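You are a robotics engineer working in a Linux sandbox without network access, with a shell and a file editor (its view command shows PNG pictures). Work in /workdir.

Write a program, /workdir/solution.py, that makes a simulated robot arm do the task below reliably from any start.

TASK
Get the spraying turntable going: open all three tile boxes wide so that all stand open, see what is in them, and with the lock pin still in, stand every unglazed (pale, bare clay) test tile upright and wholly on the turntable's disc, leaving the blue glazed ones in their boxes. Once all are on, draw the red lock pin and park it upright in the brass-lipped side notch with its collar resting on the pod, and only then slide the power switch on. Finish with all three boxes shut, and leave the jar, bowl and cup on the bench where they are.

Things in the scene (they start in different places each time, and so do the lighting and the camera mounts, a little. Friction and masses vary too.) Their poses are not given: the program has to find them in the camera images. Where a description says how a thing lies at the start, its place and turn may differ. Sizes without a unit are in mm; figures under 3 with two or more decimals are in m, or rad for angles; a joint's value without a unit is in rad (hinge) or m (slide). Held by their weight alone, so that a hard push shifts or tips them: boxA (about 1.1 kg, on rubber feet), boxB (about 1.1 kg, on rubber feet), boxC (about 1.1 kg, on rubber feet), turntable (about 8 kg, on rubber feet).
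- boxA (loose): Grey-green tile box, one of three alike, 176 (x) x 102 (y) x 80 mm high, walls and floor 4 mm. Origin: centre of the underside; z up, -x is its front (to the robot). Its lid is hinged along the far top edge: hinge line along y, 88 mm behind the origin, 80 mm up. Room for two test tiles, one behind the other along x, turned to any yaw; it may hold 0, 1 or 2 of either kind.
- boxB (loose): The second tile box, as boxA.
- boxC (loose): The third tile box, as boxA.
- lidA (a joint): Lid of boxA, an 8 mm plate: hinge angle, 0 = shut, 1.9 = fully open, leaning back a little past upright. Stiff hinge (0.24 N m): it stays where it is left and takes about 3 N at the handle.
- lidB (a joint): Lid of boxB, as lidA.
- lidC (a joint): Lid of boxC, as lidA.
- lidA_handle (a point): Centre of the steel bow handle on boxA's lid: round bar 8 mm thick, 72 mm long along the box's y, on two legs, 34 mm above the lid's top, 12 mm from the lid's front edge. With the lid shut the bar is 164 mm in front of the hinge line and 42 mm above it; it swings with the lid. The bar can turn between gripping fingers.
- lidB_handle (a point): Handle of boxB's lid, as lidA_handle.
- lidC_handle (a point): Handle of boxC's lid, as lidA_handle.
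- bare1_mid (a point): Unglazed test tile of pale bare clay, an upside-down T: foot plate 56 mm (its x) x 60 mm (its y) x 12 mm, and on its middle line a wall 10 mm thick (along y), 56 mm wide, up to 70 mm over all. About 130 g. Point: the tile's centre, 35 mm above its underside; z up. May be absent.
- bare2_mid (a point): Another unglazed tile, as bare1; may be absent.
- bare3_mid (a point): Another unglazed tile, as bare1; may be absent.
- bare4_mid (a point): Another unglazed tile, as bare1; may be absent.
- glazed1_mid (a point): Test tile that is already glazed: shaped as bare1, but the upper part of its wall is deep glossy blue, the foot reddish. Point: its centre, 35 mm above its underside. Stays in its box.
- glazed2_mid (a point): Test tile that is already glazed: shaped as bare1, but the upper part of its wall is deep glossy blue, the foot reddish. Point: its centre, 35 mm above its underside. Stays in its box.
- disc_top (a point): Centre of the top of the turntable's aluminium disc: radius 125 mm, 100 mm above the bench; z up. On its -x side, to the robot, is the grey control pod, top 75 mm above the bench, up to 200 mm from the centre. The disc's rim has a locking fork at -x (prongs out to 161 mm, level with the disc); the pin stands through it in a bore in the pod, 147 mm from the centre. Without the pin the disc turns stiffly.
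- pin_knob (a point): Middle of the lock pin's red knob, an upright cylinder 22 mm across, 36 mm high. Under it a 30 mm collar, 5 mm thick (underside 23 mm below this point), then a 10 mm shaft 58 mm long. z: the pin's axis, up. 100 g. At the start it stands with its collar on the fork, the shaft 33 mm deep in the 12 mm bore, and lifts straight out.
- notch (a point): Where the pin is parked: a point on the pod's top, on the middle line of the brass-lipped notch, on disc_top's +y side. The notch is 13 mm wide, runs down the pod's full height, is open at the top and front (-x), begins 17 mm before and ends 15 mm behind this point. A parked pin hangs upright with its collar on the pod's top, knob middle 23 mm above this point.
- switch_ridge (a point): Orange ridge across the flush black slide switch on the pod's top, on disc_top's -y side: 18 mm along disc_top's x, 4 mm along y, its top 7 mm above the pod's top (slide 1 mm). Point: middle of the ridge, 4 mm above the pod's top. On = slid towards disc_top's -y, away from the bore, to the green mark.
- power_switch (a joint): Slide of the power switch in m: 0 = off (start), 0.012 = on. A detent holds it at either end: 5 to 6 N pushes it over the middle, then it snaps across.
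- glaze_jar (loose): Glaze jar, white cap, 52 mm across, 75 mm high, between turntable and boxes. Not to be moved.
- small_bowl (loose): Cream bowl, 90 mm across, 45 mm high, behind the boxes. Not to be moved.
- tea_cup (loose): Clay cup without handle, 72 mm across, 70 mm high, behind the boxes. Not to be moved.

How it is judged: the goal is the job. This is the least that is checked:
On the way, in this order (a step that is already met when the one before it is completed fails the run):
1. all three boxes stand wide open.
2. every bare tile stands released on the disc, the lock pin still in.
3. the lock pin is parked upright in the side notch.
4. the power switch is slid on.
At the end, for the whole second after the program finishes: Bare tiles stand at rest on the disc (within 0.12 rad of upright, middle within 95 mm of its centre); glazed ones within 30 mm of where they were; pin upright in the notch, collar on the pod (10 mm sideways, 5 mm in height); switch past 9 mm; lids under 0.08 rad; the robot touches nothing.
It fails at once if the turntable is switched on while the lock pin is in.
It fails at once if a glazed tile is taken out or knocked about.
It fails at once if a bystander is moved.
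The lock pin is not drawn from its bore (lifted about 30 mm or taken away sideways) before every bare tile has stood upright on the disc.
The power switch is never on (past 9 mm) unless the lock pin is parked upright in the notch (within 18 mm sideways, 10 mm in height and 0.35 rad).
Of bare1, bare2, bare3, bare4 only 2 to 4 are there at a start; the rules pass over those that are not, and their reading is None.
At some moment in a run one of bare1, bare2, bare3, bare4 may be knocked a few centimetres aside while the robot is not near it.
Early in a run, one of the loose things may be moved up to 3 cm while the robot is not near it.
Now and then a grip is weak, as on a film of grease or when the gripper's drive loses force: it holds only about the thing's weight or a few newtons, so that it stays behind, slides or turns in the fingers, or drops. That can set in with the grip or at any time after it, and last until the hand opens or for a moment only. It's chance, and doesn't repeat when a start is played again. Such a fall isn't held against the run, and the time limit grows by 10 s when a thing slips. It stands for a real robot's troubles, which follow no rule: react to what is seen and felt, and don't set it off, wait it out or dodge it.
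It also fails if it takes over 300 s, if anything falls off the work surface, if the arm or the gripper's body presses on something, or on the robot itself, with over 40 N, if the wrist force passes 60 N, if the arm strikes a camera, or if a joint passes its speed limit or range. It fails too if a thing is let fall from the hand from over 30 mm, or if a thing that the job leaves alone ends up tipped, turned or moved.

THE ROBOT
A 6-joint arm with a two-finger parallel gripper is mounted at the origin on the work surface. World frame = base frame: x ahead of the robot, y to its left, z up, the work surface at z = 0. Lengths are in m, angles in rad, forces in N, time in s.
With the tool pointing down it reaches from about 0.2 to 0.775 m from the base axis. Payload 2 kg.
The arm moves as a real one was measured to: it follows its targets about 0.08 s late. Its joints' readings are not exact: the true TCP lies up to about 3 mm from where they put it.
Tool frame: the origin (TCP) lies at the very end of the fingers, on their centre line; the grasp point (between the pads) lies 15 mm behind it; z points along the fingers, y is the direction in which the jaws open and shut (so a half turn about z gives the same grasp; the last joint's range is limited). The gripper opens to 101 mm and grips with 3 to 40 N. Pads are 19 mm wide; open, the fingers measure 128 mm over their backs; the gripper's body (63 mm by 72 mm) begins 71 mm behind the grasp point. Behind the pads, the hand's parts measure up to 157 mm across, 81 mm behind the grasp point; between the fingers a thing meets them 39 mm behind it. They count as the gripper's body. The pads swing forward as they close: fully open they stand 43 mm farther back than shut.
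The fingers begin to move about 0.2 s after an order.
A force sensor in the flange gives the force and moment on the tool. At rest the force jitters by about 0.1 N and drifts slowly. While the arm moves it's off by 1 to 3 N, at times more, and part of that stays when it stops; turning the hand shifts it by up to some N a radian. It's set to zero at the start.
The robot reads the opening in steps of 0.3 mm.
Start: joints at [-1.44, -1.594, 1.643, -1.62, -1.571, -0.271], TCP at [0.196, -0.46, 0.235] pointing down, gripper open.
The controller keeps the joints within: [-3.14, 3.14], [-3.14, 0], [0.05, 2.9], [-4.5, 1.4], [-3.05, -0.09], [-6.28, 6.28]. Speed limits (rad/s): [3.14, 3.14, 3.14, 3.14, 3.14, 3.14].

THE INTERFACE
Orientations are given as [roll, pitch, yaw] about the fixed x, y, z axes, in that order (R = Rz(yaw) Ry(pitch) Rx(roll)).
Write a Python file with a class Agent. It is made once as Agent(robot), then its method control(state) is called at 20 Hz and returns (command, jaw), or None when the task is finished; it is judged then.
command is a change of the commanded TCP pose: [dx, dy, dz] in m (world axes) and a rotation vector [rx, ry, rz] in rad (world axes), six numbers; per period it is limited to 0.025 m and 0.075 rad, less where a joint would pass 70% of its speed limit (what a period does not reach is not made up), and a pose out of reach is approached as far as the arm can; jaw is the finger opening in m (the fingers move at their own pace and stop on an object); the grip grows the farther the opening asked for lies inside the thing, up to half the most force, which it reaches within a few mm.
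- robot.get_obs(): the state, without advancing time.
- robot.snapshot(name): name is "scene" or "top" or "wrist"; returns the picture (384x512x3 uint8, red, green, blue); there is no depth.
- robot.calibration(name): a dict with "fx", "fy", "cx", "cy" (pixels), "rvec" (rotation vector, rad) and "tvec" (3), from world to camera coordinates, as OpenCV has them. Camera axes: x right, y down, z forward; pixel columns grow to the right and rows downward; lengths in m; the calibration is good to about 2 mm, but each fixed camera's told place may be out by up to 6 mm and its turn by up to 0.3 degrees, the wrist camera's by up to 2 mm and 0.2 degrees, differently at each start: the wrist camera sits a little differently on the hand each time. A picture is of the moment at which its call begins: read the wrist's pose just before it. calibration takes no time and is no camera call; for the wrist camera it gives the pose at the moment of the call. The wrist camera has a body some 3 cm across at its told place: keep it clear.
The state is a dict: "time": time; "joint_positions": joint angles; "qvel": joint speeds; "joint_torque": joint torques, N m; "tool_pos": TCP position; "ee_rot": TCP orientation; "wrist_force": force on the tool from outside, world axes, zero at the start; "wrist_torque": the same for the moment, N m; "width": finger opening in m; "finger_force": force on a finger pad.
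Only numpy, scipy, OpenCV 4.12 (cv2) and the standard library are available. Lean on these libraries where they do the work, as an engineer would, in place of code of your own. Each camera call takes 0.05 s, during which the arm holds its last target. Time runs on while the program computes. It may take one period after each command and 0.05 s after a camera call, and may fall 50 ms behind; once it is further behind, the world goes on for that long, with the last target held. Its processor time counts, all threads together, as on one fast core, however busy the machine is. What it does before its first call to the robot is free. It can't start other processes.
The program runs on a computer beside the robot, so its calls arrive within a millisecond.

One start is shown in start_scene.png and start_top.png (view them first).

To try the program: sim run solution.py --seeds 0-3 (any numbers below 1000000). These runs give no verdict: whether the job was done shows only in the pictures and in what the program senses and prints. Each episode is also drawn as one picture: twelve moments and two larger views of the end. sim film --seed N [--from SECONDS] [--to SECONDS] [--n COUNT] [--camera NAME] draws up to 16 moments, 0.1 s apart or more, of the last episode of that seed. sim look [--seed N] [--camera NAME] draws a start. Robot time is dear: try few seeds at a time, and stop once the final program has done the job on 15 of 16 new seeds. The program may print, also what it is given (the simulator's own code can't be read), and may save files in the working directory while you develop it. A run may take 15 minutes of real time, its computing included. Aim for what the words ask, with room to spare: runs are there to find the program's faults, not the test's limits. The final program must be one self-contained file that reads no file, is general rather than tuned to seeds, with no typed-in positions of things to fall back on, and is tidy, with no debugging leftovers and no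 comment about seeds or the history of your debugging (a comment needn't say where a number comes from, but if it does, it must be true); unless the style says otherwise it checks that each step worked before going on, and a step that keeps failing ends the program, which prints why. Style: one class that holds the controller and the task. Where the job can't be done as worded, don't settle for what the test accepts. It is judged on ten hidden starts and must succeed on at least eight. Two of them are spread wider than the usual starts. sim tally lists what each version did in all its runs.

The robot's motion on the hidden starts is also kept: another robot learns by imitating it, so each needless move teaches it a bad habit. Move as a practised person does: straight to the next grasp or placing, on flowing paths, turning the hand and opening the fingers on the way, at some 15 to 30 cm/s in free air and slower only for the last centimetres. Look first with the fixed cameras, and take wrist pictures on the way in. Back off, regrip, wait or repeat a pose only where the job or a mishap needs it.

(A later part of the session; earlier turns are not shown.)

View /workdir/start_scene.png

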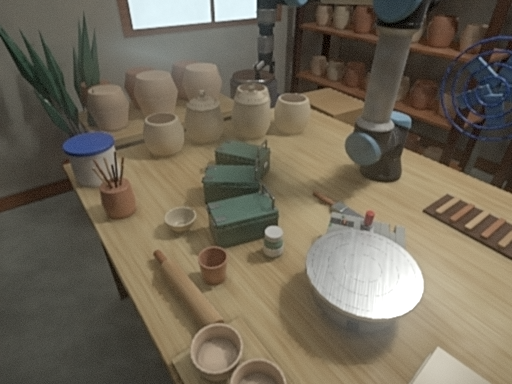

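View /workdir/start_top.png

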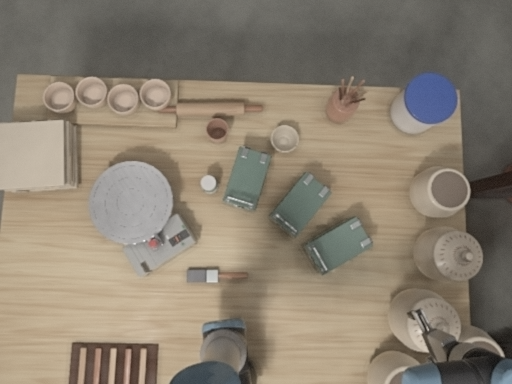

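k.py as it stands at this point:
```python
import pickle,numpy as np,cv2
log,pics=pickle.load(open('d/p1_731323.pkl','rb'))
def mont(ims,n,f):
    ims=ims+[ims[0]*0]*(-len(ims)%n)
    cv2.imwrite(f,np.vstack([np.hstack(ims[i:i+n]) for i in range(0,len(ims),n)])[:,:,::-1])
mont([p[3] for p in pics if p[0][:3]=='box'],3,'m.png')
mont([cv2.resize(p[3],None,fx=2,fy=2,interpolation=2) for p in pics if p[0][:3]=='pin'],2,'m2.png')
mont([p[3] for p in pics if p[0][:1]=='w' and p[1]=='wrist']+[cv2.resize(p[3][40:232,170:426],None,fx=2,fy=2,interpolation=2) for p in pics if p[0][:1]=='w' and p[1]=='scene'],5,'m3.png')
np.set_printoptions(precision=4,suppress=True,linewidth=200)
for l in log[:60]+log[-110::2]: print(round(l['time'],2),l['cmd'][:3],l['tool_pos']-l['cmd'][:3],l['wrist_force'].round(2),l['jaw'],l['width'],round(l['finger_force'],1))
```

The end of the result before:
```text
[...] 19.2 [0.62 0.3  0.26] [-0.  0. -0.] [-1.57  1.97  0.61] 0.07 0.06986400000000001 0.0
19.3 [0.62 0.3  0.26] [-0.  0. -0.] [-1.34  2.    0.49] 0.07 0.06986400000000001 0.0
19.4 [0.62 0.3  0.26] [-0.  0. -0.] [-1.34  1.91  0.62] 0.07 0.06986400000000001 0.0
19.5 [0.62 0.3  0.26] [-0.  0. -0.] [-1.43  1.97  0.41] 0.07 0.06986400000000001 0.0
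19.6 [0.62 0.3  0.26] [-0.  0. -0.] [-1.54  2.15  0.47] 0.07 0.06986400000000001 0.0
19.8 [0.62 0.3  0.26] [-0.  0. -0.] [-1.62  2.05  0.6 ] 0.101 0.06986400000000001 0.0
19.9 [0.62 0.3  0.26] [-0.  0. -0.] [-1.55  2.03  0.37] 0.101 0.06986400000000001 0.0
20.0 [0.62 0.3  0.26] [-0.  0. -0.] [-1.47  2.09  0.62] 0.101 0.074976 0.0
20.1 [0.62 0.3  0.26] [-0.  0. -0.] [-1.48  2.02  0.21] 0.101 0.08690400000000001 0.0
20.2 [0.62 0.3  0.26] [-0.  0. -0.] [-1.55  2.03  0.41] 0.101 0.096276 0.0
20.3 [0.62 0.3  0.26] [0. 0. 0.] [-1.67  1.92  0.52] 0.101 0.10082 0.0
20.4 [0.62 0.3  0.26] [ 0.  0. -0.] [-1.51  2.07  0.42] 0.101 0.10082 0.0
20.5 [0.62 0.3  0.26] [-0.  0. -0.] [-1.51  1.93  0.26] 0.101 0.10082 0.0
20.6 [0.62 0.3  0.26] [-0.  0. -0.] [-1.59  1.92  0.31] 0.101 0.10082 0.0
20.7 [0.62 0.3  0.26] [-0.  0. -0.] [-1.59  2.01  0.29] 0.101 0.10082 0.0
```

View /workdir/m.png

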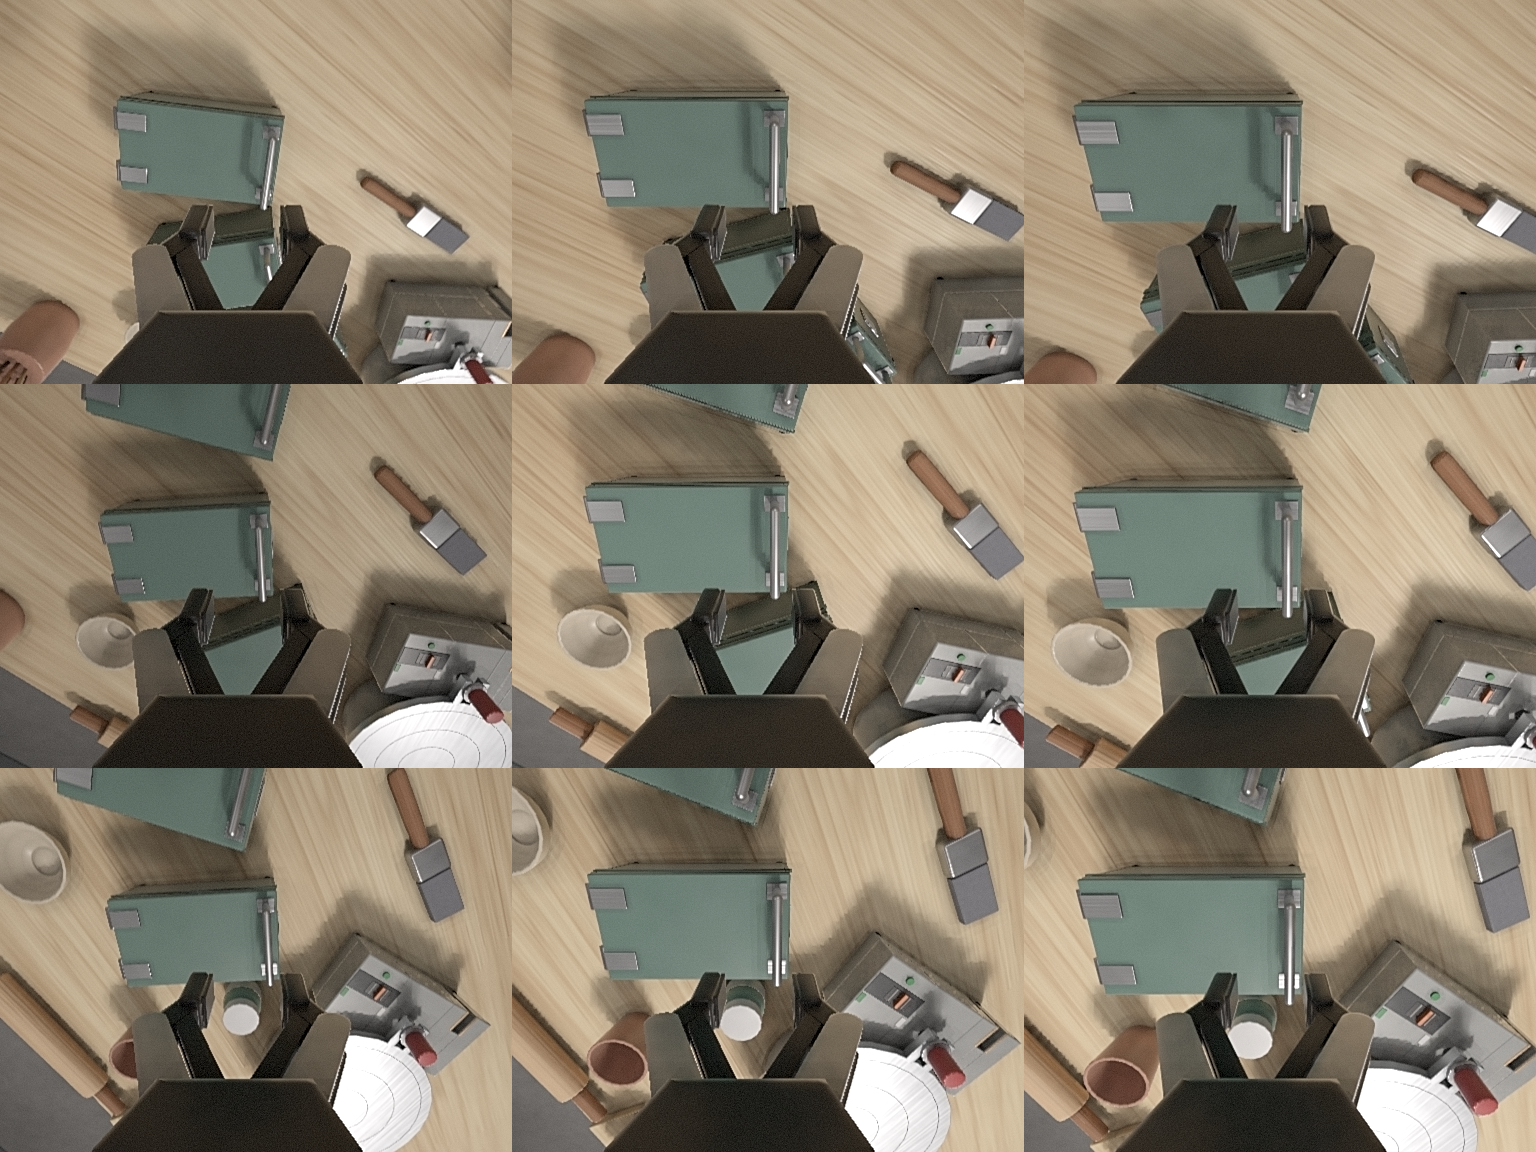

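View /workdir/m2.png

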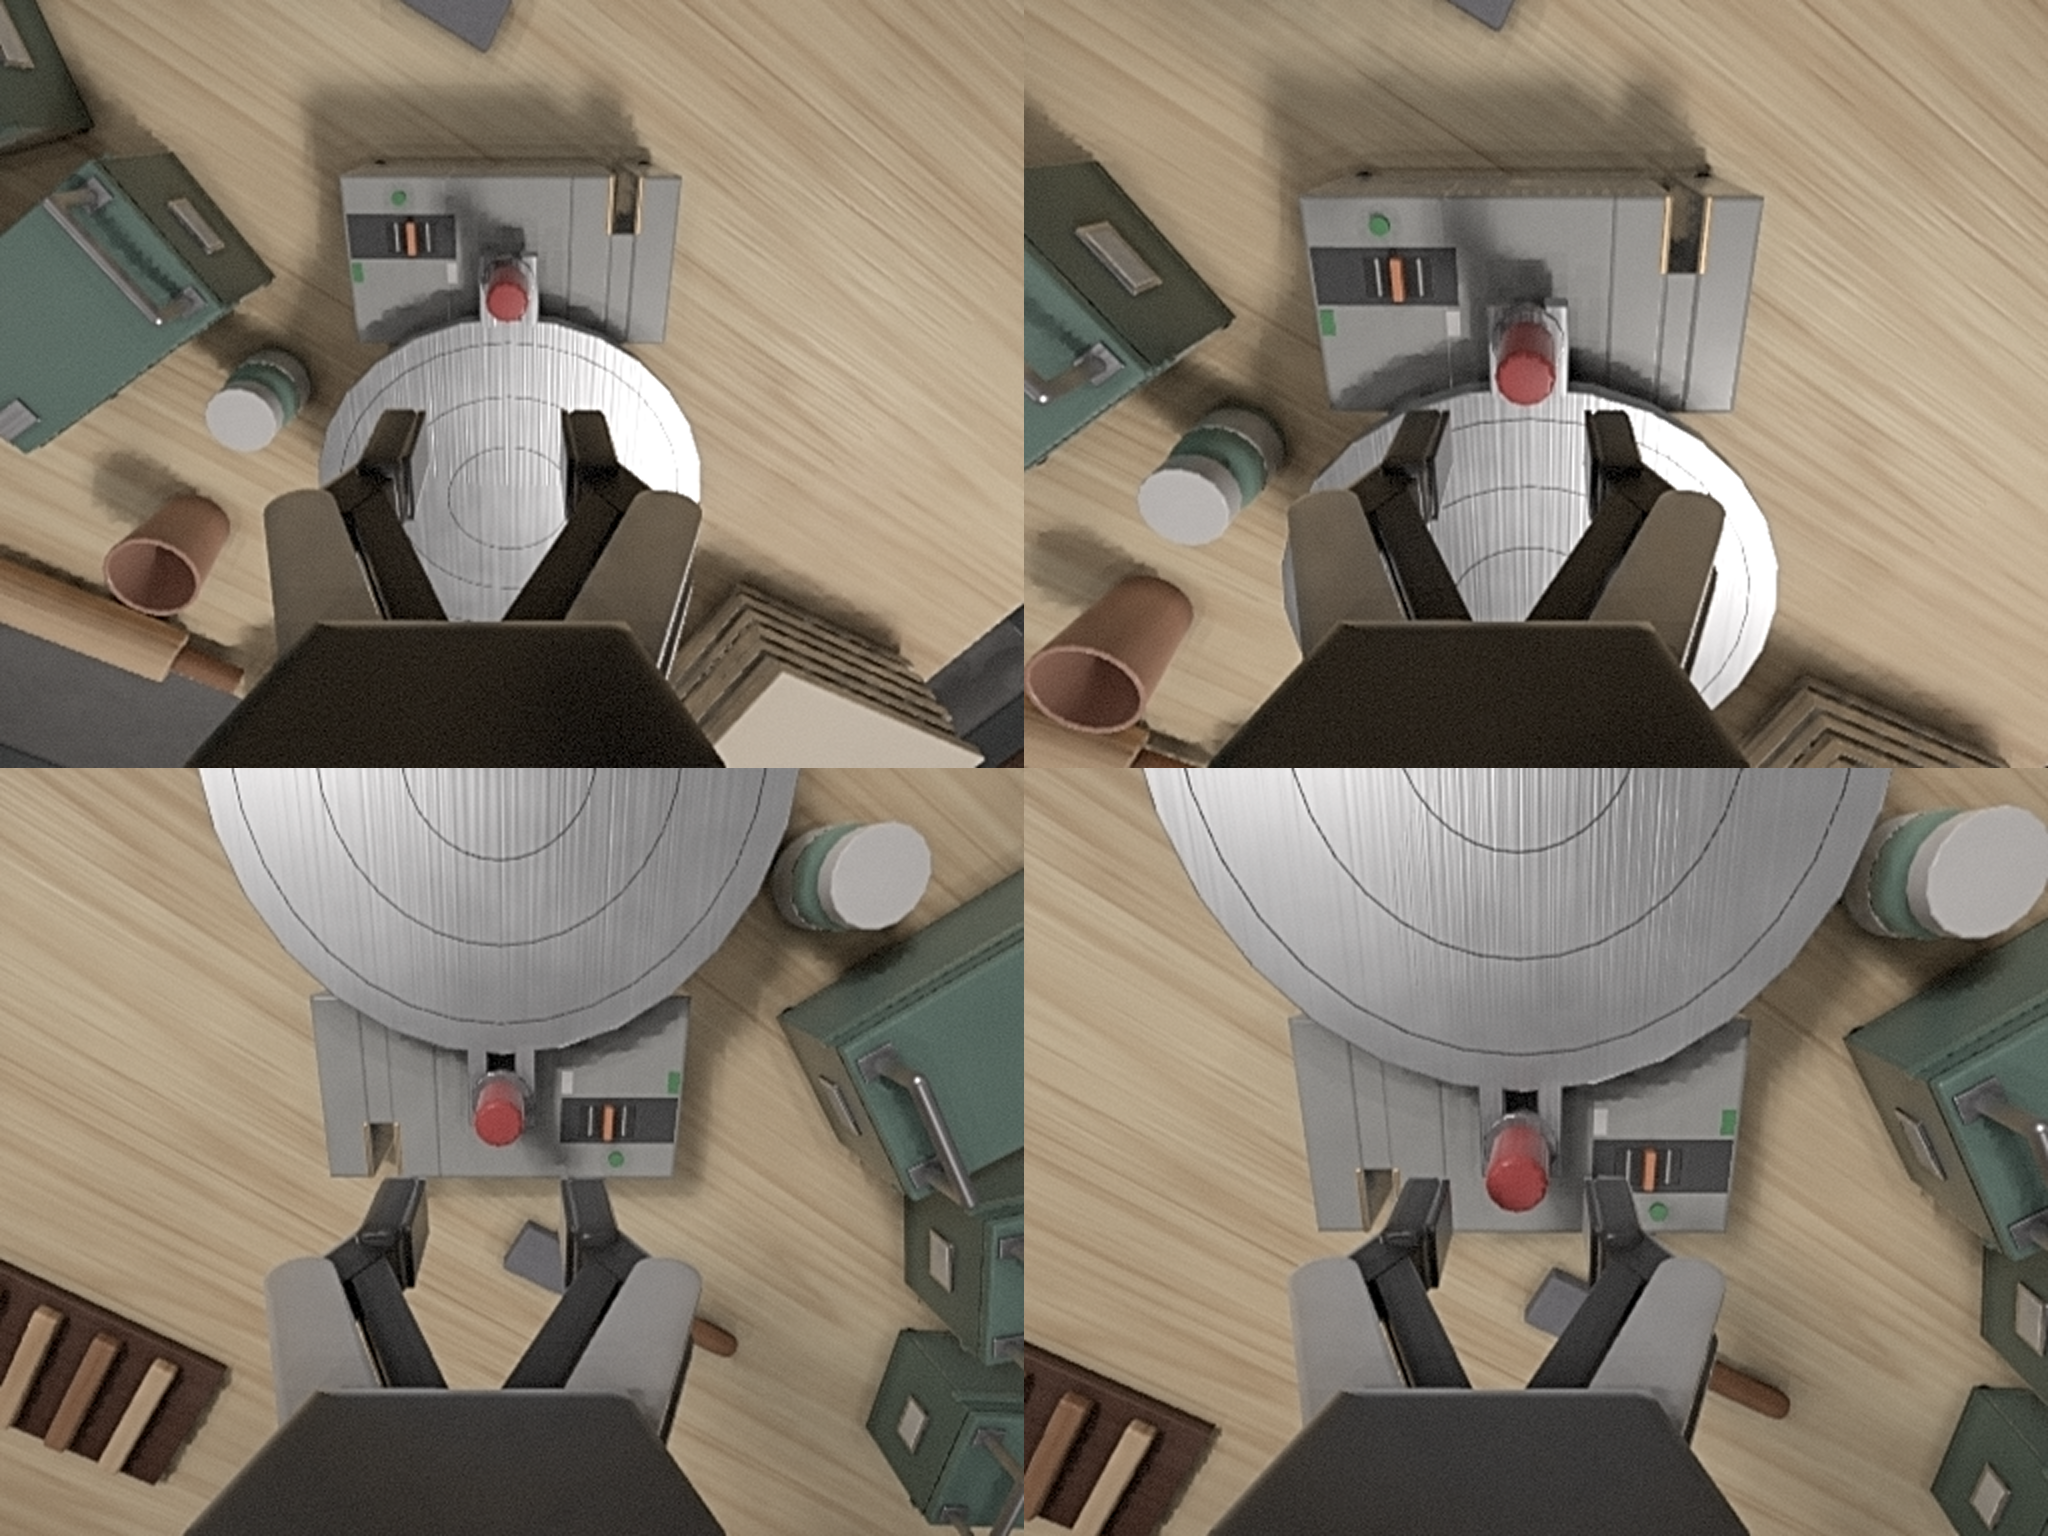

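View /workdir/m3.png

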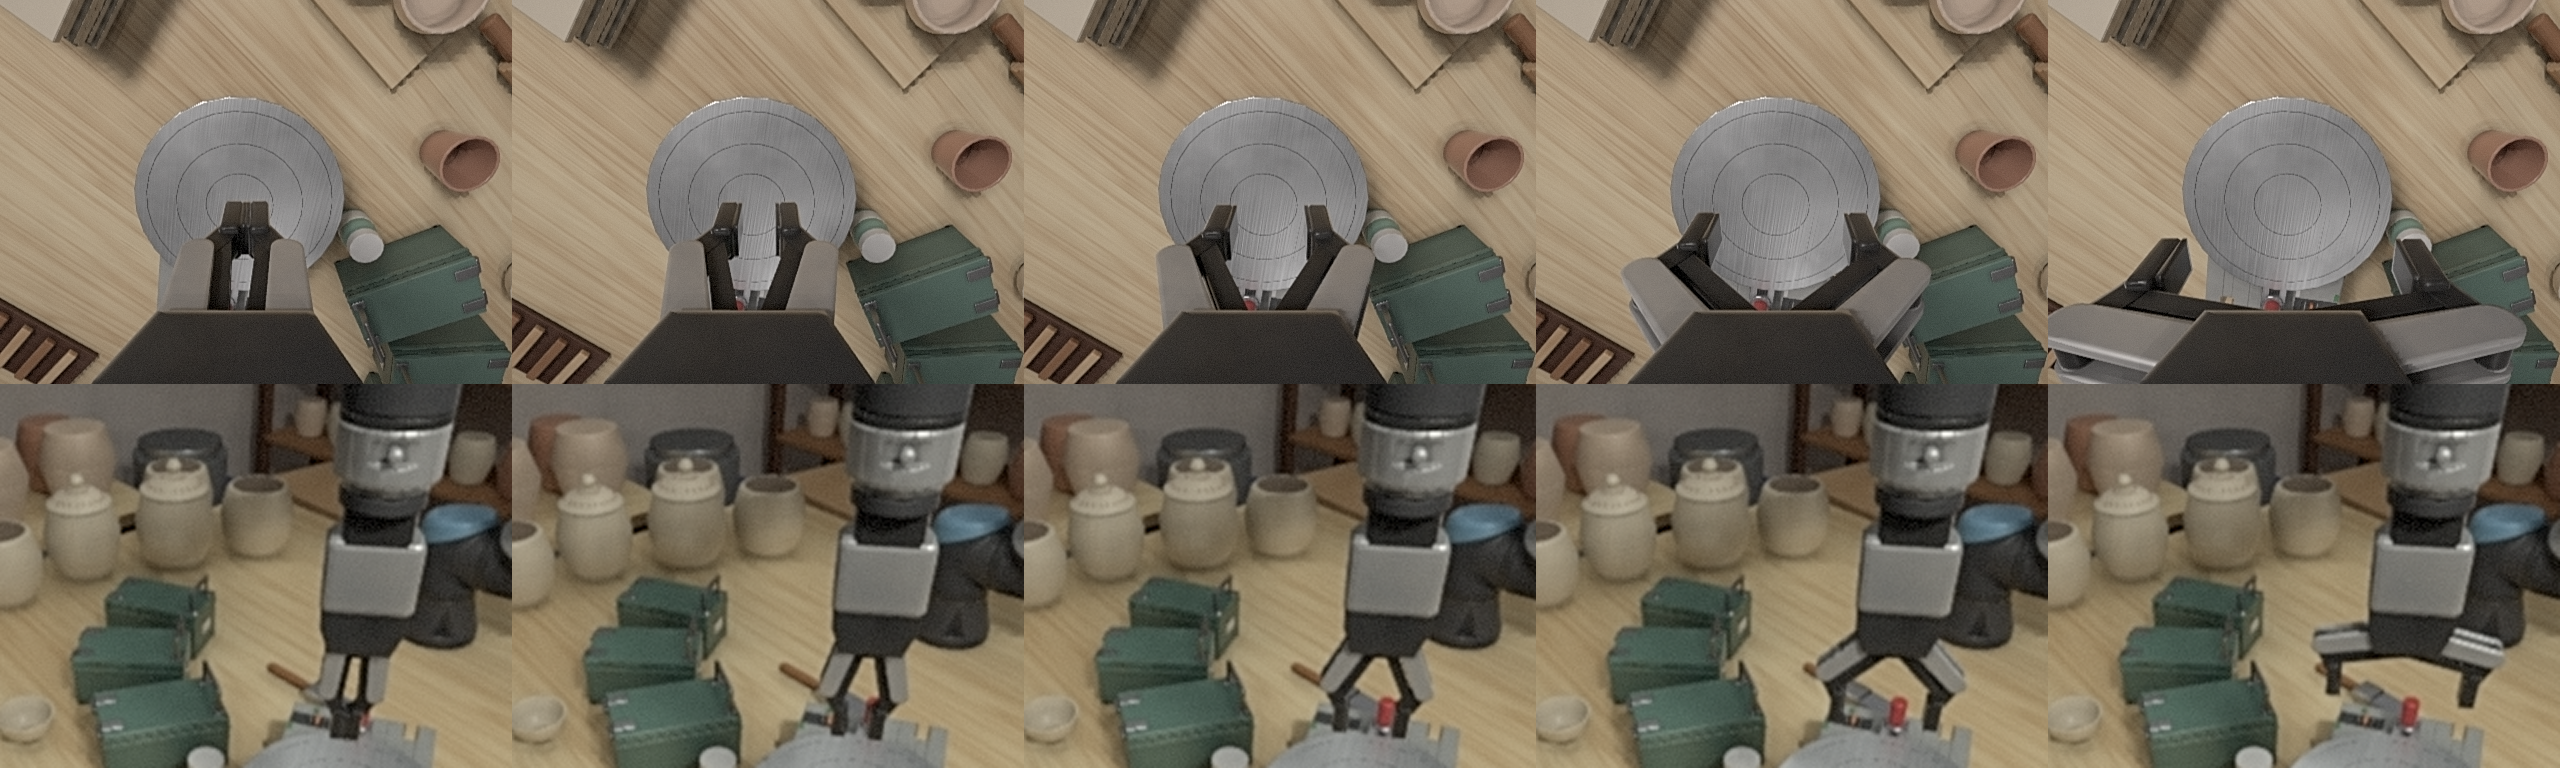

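```bash
cd /workdir; cat > u.py <<'E'
import pickle,numpy as np,cv2
from scipy.spatial.transform import Rotation as Ro
np.set_printoptions(precision=4,suppress=True,linewidth=200)
def mont(ims,n,f):
    ims=ims+[ims[0]*0]*(-len(ims)%n)
    cv2.imwrite(f,np.vstack([np.hstack(ims[i:i+n]) for i in range(0,len(ims),n)])[:,:,::-1])
def proj(c,P):
    P=P@cv2.Rodrigues(c['rvec'])[0].T+c['tvec']
    return np.stack([P[...,0]/P[...,2]*c['fx']+c['cx'],P[...,1]/P[...,2]*c['fy']+c['cy']],-1)
def rect(c,im,o,eu,ev,ur,vr,res,grid=.01):
    us,vs=np.meshgrid(np.arange(*ur,res),np.arange(*vr,res))
    uv=proj(c,np.array(o)+us[...,None]*np.array(eu)+vs[...,None]*np.array(ev)).astype('f4')
    r=cv2.remap(im,uv,None,cv2.INTER_CUBIC)
    if grid:
      for a in np.arange(np.ceil(ur[0]/grid),ur[1]/grid):
        for b in np.arange(np.ceil(vr[0]/grid),vr[1]/grid):
            cv2.circle(r,(round((a*grid-ur[0])/res),round((b*grid-vr[0])/res)),1,(255,255,0) if a==0 or b==0 else (0,255,255) if a%5==0 or b%5==0 else (0,0,255),-1)
    return r
E
cat > k.py <<'E'
from u import *
log,pics=pickle.load(open('d/p1_731323.pkl','rb'))
ims=[]
for p in pics:
    if p[0][:1]=='w' and p[1]=='wrist':
        R=Ro.from_euler('xyz',p[4]['ee_rot']).as_matrix();t=p[4]['tool_pos']
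        ims.append(rect(p[2],p[3],t+R[:,0]*.0095,R[:,1],-R[:,2],(-.08,.08),(-.01,.1),.00025))
mont(ims,3,'m.png')
pin=np.array([.44,.186]);d=np.array([.562,.266]);a=np.arctan2(*(d-pin)[::-1]);ex=np.array([np.cos(a),np.sin(a),0]);ey=np.array([-ex[1],ex[0],0])
mont([rect(p[2],p[3],np.r_[pin,.075],ey,ex,(-.11,.11),(-.07,.07),.00025) for p in pics if p[0][:3]=='pin'],2,'m2.png')
b=[0.42888049, -0.29720798, -1.04058053];ex=np.array([np.cos(b[2]),np.sin(b[2]),0]);ey=np.array([-ex[1],ex[0],0])
mont([rect(p[2],p[3],np.r_[b[:2],z],-ex,ey,(-.11,.11),(-.07,.07),.00025) for z in (.088,.122) for p in pics if p[0] in('box0m','box0')],2,'m3.png')
E
python3 k.py
```

View /workdir/m.png

View /workdir/m2.png

View /workdir/m3.png

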